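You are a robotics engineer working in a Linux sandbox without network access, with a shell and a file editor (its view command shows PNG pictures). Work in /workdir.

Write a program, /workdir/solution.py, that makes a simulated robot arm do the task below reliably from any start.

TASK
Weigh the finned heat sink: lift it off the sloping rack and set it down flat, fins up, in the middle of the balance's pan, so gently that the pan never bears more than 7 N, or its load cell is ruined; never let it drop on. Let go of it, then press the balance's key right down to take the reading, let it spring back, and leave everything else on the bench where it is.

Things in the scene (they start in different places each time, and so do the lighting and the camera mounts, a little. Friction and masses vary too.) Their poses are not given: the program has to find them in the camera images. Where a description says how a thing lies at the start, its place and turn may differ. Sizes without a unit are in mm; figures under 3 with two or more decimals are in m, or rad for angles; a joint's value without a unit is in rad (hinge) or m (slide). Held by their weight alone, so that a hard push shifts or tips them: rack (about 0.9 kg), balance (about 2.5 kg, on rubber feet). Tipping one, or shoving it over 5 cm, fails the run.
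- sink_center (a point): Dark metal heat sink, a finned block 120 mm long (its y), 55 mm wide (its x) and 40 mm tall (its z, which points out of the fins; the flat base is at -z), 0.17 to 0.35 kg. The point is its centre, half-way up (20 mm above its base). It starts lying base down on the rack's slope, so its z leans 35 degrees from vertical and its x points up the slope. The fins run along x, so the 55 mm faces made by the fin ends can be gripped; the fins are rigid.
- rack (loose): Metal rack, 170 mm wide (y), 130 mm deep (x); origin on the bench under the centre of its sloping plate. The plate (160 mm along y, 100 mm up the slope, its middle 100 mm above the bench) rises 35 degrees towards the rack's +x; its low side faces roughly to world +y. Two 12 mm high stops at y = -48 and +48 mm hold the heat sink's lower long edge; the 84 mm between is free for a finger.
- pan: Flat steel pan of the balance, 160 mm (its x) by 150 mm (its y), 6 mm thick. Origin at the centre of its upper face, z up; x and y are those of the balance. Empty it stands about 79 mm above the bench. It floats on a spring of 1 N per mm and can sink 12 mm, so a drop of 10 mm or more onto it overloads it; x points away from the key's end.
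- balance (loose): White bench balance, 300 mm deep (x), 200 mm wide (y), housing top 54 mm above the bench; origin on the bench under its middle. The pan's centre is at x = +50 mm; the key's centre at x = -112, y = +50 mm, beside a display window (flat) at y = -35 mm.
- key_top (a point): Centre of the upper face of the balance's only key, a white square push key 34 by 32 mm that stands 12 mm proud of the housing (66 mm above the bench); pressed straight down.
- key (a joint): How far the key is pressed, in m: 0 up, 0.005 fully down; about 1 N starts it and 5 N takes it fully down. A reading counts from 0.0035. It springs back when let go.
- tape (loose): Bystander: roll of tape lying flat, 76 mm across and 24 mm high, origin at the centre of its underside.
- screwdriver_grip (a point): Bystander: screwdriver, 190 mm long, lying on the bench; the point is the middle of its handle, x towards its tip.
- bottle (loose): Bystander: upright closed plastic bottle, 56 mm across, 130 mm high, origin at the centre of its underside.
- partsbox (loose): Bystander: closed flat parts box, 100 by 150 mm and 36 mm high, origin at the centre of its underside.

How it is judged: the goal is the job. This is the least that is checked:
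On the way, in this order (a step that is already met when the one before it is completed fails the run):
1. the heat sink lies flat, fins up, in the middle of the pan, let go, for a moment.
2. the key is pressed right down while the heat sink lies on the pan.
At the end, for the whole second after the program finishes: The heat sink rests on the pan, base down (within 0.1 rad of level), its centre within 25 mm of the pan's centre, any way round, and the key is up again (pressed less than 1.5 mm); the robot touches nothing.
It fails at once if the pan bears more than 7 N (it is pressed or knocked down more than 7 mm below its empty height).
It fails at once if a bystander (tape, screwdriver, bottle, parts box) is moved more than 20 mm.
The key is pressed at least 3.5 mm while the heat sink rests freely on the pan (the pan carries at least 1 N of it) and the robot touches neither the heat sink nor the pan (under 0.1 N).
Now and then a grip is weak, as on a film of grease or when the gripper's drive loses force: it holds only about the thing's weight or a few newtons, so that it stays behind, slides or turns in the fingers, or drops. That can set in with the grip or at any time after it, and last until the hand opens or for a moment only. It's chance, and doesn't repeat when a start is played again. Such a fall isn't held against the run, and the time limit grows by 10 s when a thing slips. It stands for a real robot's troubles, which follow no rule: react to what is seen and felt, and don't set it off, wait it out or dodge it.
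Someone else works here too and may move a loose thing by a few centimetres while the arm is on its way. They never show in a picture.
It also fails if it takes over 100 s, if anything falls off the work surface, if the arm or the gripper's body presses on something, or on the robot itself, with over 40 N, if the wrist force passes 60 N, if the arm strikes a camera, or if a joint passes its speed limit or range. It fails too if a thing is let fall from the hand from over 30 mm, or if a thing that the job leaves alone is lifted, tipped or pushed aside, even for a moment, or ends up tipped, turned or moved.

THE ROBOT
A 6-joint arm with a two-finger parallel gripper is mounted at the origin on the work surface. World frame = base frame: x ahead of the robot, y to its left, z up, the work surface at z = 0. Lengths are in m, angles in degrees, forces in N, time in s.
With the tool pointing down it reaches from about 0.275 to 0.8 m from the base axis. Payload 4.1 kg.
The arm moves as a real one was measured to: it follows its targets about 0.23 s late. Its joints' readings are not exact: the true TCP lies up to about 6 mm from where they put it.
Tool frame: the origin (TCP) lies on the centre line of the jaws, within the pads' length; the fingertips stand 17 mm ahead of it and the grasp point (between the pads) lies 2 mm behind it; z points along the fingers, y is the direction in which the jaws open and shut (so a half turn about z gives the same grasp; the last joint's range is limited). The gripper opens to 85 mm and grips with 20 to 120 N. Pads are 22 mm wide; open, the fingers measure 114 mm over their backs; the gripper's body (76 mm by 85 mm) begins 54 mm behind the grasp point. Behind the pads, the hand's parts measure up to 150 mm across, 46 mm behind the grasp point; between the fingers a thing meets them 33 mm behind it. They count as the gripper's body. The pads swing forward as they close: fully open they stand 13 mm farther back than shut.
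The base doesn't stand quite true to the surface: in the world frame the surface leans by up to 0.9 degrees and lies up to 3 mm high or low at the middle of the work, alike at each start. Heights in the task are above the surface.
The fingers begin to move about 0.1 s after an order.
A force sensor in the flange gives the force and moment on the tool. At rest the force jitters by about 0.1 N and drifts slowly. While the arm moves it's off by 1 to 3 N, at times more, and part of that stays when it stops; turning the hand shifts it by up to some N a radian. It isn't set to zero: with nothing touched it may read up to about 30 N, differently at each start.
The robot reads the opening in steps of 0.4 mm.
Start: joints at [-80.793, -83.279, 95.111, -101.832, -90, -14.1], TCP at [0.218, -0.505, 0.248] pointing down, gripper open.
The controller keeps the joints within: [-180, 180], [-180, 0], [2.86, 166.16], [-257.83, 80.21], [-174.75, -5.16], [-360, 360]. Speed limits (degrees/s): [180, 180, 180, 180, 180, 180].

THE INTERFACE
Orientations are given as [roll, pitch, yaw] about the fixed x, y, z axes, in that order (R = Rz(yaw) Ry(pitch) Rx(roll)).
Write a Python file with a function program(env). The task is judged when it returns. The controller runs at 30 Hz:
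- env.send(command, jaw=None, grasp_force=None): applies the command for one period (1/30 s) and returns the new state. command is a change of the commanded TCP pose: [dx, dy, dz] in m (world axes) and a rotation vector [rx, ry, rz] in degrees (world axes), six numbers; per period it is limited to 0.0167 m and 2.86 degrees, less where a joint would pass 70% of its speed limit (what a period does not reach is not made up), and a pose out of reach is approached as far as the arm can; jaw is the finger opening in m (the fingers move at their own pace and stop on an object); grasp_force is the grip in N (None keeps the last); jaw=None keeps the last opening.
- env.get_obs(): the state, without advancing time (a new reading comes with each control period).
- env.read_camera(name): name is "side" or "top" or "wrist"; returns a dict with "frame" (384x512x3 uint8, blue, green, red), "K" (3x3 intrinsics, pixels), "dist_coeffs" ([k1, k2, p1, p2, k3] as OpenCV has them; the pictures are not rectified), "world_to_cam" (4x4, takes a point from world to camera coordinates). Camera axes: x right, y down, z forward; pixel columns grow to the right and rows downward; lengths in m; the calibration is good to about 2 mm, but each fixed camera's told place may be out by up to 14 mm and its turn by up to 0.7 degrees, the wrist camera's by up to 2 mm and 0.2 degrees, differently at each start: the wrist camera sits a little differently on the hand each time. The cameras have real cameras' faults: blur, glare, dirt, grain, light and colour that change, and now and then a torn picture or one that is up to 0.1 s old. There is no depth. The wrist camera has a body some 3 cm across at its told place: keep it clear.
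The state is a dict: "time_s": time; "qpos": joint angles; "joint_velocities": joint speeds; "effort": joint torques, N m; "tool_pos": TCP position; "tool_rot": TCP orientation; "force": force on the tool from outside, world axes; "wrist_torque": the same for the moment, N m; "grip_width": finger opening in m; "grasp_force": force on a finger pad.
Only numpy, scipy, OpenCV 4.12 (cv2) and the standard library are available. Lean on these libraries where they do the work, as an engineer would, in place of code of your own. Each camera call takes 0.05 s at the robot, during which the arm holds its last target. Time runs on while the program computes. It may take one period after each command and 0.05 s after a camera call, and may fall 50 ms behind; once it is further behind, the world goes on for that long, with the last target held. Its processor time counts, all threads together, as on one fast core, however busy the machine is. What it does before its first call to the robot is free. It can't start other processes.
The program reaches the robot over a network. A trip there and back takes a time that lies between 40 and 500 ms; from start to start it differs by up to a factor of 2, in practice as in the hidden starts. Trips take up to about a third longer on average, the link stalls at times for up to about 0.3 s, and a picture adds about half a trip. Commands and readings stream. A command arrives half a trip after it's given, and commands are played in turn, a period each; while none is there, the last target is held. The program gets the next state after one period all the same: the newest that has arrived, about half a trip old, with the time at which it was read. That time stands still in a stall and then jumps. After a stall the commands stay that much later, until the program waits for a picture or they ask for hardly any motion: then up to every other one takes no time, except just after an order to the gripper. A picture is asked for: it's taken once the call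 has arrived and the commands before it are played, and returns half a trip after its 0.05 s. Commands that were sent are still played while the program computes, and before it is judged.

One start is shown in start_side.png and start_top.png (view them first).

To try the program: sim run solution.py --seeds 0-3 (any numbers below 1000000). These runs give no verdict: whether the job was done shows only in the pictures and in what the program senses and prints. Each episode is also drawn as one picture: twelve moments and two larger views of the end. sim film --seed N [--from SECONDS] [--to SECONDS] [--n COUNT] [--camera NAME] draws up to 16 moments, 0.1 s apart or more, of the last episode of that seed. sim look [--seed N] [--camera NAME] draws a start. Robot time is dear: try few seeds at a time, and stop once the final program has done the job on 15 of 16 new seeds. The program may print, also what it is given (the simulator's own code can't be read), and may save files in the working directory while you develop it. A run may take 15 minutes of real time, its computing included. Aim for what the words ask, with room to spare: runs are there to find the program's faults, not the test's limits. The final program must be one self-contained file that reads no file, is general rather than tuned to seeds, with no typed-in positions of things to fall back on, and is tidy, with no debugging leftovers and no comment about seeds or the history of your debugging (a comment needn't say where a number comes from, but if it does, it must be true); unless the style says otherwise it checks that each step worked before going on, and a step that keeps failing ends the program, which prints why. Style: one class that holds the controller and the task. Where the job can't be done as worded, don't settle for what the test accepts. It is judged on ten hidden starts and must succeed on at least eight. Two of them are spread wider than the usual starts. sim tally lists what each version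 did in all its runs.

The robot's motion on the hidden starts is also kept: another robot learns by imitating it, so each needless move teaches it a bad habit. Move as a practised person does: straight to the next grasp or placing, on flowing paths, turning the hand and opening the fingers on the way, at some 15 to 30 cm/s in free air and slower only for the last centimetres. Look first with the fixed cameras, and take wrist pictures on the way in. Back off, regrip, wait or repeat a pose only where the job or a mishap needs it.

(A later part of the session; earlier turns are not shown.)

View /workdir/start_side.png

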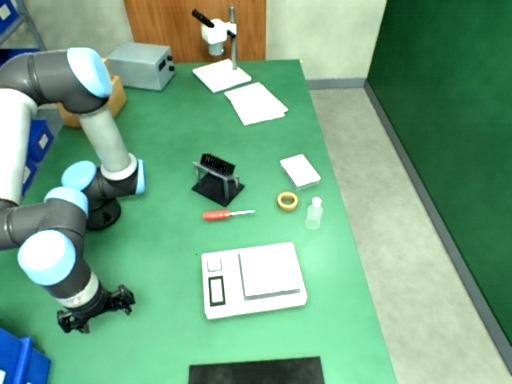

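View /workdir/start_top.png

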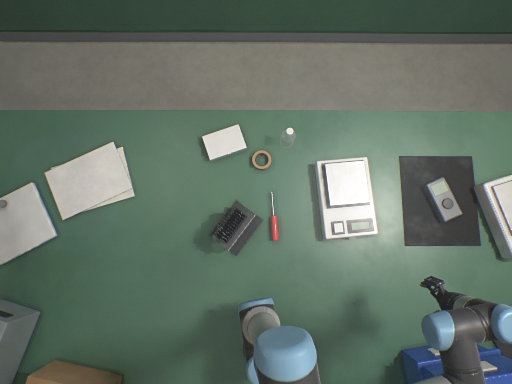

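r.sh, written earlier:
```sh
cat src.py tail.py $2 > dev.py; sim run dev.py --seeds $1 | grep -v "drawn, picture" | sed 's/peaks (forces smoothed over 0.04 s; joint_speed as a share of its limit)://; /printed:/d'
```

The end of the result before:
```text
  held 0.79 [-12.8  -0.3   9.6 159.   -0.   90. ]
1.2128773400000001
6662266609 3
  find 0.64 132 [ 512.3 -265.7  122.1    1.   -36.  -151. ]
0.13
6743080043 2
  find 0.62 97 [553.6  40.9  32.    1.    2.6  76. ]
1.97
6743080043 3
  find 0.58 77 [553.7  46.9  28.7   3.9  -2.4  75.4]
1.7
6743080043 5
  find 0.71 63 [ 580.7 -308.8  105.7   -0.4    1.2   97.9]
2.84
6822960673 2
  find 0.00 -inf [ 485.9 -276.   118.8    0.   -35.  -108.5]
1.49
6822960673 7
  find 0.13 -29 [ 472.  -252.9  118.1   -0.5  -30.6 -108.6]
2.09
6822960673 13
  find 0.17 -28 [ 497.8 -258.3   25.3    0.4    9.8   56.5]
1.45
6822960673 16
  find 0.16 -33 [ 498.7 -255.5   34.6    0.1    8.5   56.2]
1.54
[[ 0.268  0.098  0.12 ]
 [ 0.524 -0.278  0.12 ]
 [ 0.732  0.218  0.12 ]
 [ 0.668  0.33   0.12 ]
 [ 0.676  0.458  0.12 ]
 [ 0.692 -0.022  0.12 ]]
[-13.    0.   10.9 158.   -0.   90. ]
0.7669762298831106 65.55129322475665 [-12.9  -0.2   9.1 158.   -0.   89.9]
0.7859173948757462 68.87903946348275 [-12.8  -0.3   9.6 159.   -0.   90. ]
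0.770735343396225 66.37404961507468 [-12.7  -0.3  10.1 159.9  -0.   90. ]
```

```bash
cd /workdir; (cat inj_drop.py; echo AT=38) > i2.py; (cat inj_skew.py; echo "SKEW=pose((-0.012,0,-0.012),(0,-17,0))") > i4.py
bash r.sh 11 i1.py; bash r.sh 13 i2.py; bash r.sh 12 i3.py; bash r.sh 14 i4.py
```

```text
seed 11: ran (26.23 s, 0.55 s of it while the program computed)
   {'wrist_N': 9.19, 'joint_speed': 0.23}
      survey bal 0.91 [586.9 228.9  -0.   -0.    0.   -8.2]
      survey rack 0.42 [ 488.4 -275.    -0.    -0.    -0.  -151.2]
      rack 0.55 [ 502.1 -274.6    2.2    0.1   -0.2 -150.7]
      sink 0.81 [ 514.8 -266.9  121.2    0.2  -35.3 -150.7]
    the heat sink slipped out of the fingers
      rack 0.45 [ 497.1 -271.7    1.    -0.5   -0.8 -150.6]
      sink 0.80 [ 512.1 -264.3  120.7   -0.3  -35.8 -150.6]
      held 0.84 [   0.4    0.4    3.7 -179.2   -0.    90. ]
      balance 0.72 doubt 0.9 [603.6 227.9   2.8  -0.2  -0.3  -8.3]
      contact-expected -0.9 sunk 1.5 load 1.4 peak 1.6
      balance 0.89 doubt 0.6 [603.3 228.5   3.5  -0.1   0.1  -8.3]
      sink 0.77 [653.1 221.1 102.8   0.5  -0.6 -98.2]
      on pan [ 50.2  -0.3  99.4   0.6  -0.5 -89.9]
      contact-expected 0.6 sunk 5.1 load 6.6 peak 6.8
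      springback [4.5889 4.0681 2.5653]
    the heat sink is on the pan and the reading is taken
    FILE runs/7218338553.pkl
1 run
seed 13: ran (29.46 s, 2.8 s of it while the program computed)
   {'wrist_N': 2.39, 'joint_speed': 0.29}; upsets: ['balance was moved 32 mm at 10.3 s']
      survey bal 0.89 [ 593.3 -298.7    0.    -0.    -0.   -11.5]
      survey rack 0.60 [ 526.3  309.8    0.     0.    -0.  -109.5]
      rack 0.74 [ 518.6  300.8    5.7    0.3   -0.1 -108.8]
      sink 0.82 [ 519.3  313.9  120.9    0.4  -35.  -109.2]
    the heat sink slipped out of the fingers
      find 0.00 -inf [ 604.8  -65.3  208.5   -0.6  -14.7 -104.6]
      find 0.25 -14 [481.6 309.3  33.5  -0.1  -0.5 164.7]
      find 0.00 -inf [ 604.8  -65.3  208.5   -0.6  -14.7 -104.6]
      find 0.11 -89 [ 533.2  283.6  121.5    0.3  -34.5 -109.2]
      find 0.00 -inf [ 604.8  -65.3  208.5   -0.6  -14.7 -104.6]
    stopped: the heat sink is nowhere to be seen lying fins up
    FILE runs/7300499529.pkl
1 run
seed 12: ran (22.44 s, 0.68 s of it while the program computed)
   {'wrist_N': 12.44, 'joint_speed': 0.4}
      survey bal 0.92 [ 500.3 -225.4   -0.     0.     0.    -9.2]
      survey rack 0.67 [ 556.7  276.6    0.     0.    -0.  -128.6]
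      rack 0.60 [ 554.9  276.4    4.7   -0.4   -0.  -128.9]
      sink 0.82 [ 563.1  285.4  119.8   -0.7  -35.  -128.5]
      held 0.78 [-12.8  -0.4   9.5 158.9  -0.   90. ]
      balance 0.90 doubt 0.9 [ 503.2 -237.4    6.7   -0.2   -0.3   -8.6]
      contact-expected -0.4 sunk 1.5 load 1.4 peak 1.5
      balance 0.84 doubt 0.7 [ 502.4 -237.2    6.2   -0.3    0.3   -8.7]
      sink 0.86 [ 553.2 -244.5  105.2    0.4   -0.9  -98.5]
      on pan [ 50.9   0.1  99.3   0.6  -0.6 -89.8]
      contact-expected -1.3 sunk 5.0 load 6.5 peak 6.7
      springback [5.0235 4.358  3.8492 3.2463 2.247 ]
    the heat sink is on the pan and the reading is taken
    FILE runs/7358152477.pkl
1 run
seed 14: ran (46.48 s, 6.07 s of it while the program computed)
   {'wrist_N': 5.6, 'joint_speed': 0.35}
      survey bal 0.86 [ 492.9 -293.8    0.    -0.    -0.     5.3]
      survey rack 0.59 [589.4 345.5   0.   -0.   -0.  -69.3]
      rack 0.56 [595.1 337.2   4.8  -0.3  -0.7 -70. ]
      sink 0.71 [590.7 350.8 120.5  -0.6 -35.5 -69.2]
      held 0.79 [  16.8    0.4   12.9 -162.3   -0.1   90. ]
      balance 0.87 doubt 0.9 [ 494.  -307.2    6.2   -0.5   -0.1    5.1]
      contact-expected -1.3 sunk 1.4 load 1.2 peak 1.4
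      balance 0.93 doubt 0.6 [ 492.6 -307.     5.8   -0.3    0.3    5. ]
      sink 0.83 [ 564.6 -300.2  105.6    0.    -0.7  -85.1]
      on pan [ 71.7  -0.1 100.2   0.4  -0.3 -90.1]
      find 0.85 140 [ 543.  -302.2  104.1    0.4    0.2   95. ]
      balance 0.91 doubt 0.6 [ 492.3 -307.1    5.7   -0.4    0.4    5. ]
      sink 0.84 [ 564.5 -300.2  105.4    0.2    0.6   95. ]
      on pan [ 71.9  -0.1 100.3  -0.2   0.2  90. ]
      find 0.89 152 [ 543.  -302.2  104.     0.1    0.4   95. ]
      balance 0.90 doubt 0.6 [ 492.3 -307.1    5.6   -0.4    0.5    5. ]
      sink 0.84 [ 564.5 -300.1  105.5    0.2    0.6   94.9]
      on pan [ 71.7  -0.1 100.4  -0.3   0.2  89.9]
      find 0.88 151 [ 543.1 -302.2  104.3    0.5    0.3   95.1]
      balance 0.90 doubt 0.6 [ 492.3 -307.1    5.6   -0.4    0.4    5. ]
      sink 0.84 [ 564.5 -300.2  105.7    0.     0.6   95. ]
      on pan [ 71.9  -0.1 100.5  -0.4   0.3  89.9]
      find 0.88 149 [ 543.1 -302.2  104.3    0.2    0.2   95. ]
      balance 0.93 doubt 0.6 [ 492.6 -307.1    5.8   -0.3    0.6    5. ]
      sink 0.82 [ 564.5 -300.2  105.5    0.2    0.7   95. ]
      on pan [ 71.3  -0.  100.3  -0.4   0.4  89.9]
      find 0.89 151 [ 543.  -302.2  104.     0.8    0.1   95. ]
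    stopped: the heat sink could not be brought onto the pan
    FILE runs/7483983633.pkl
1 run
```

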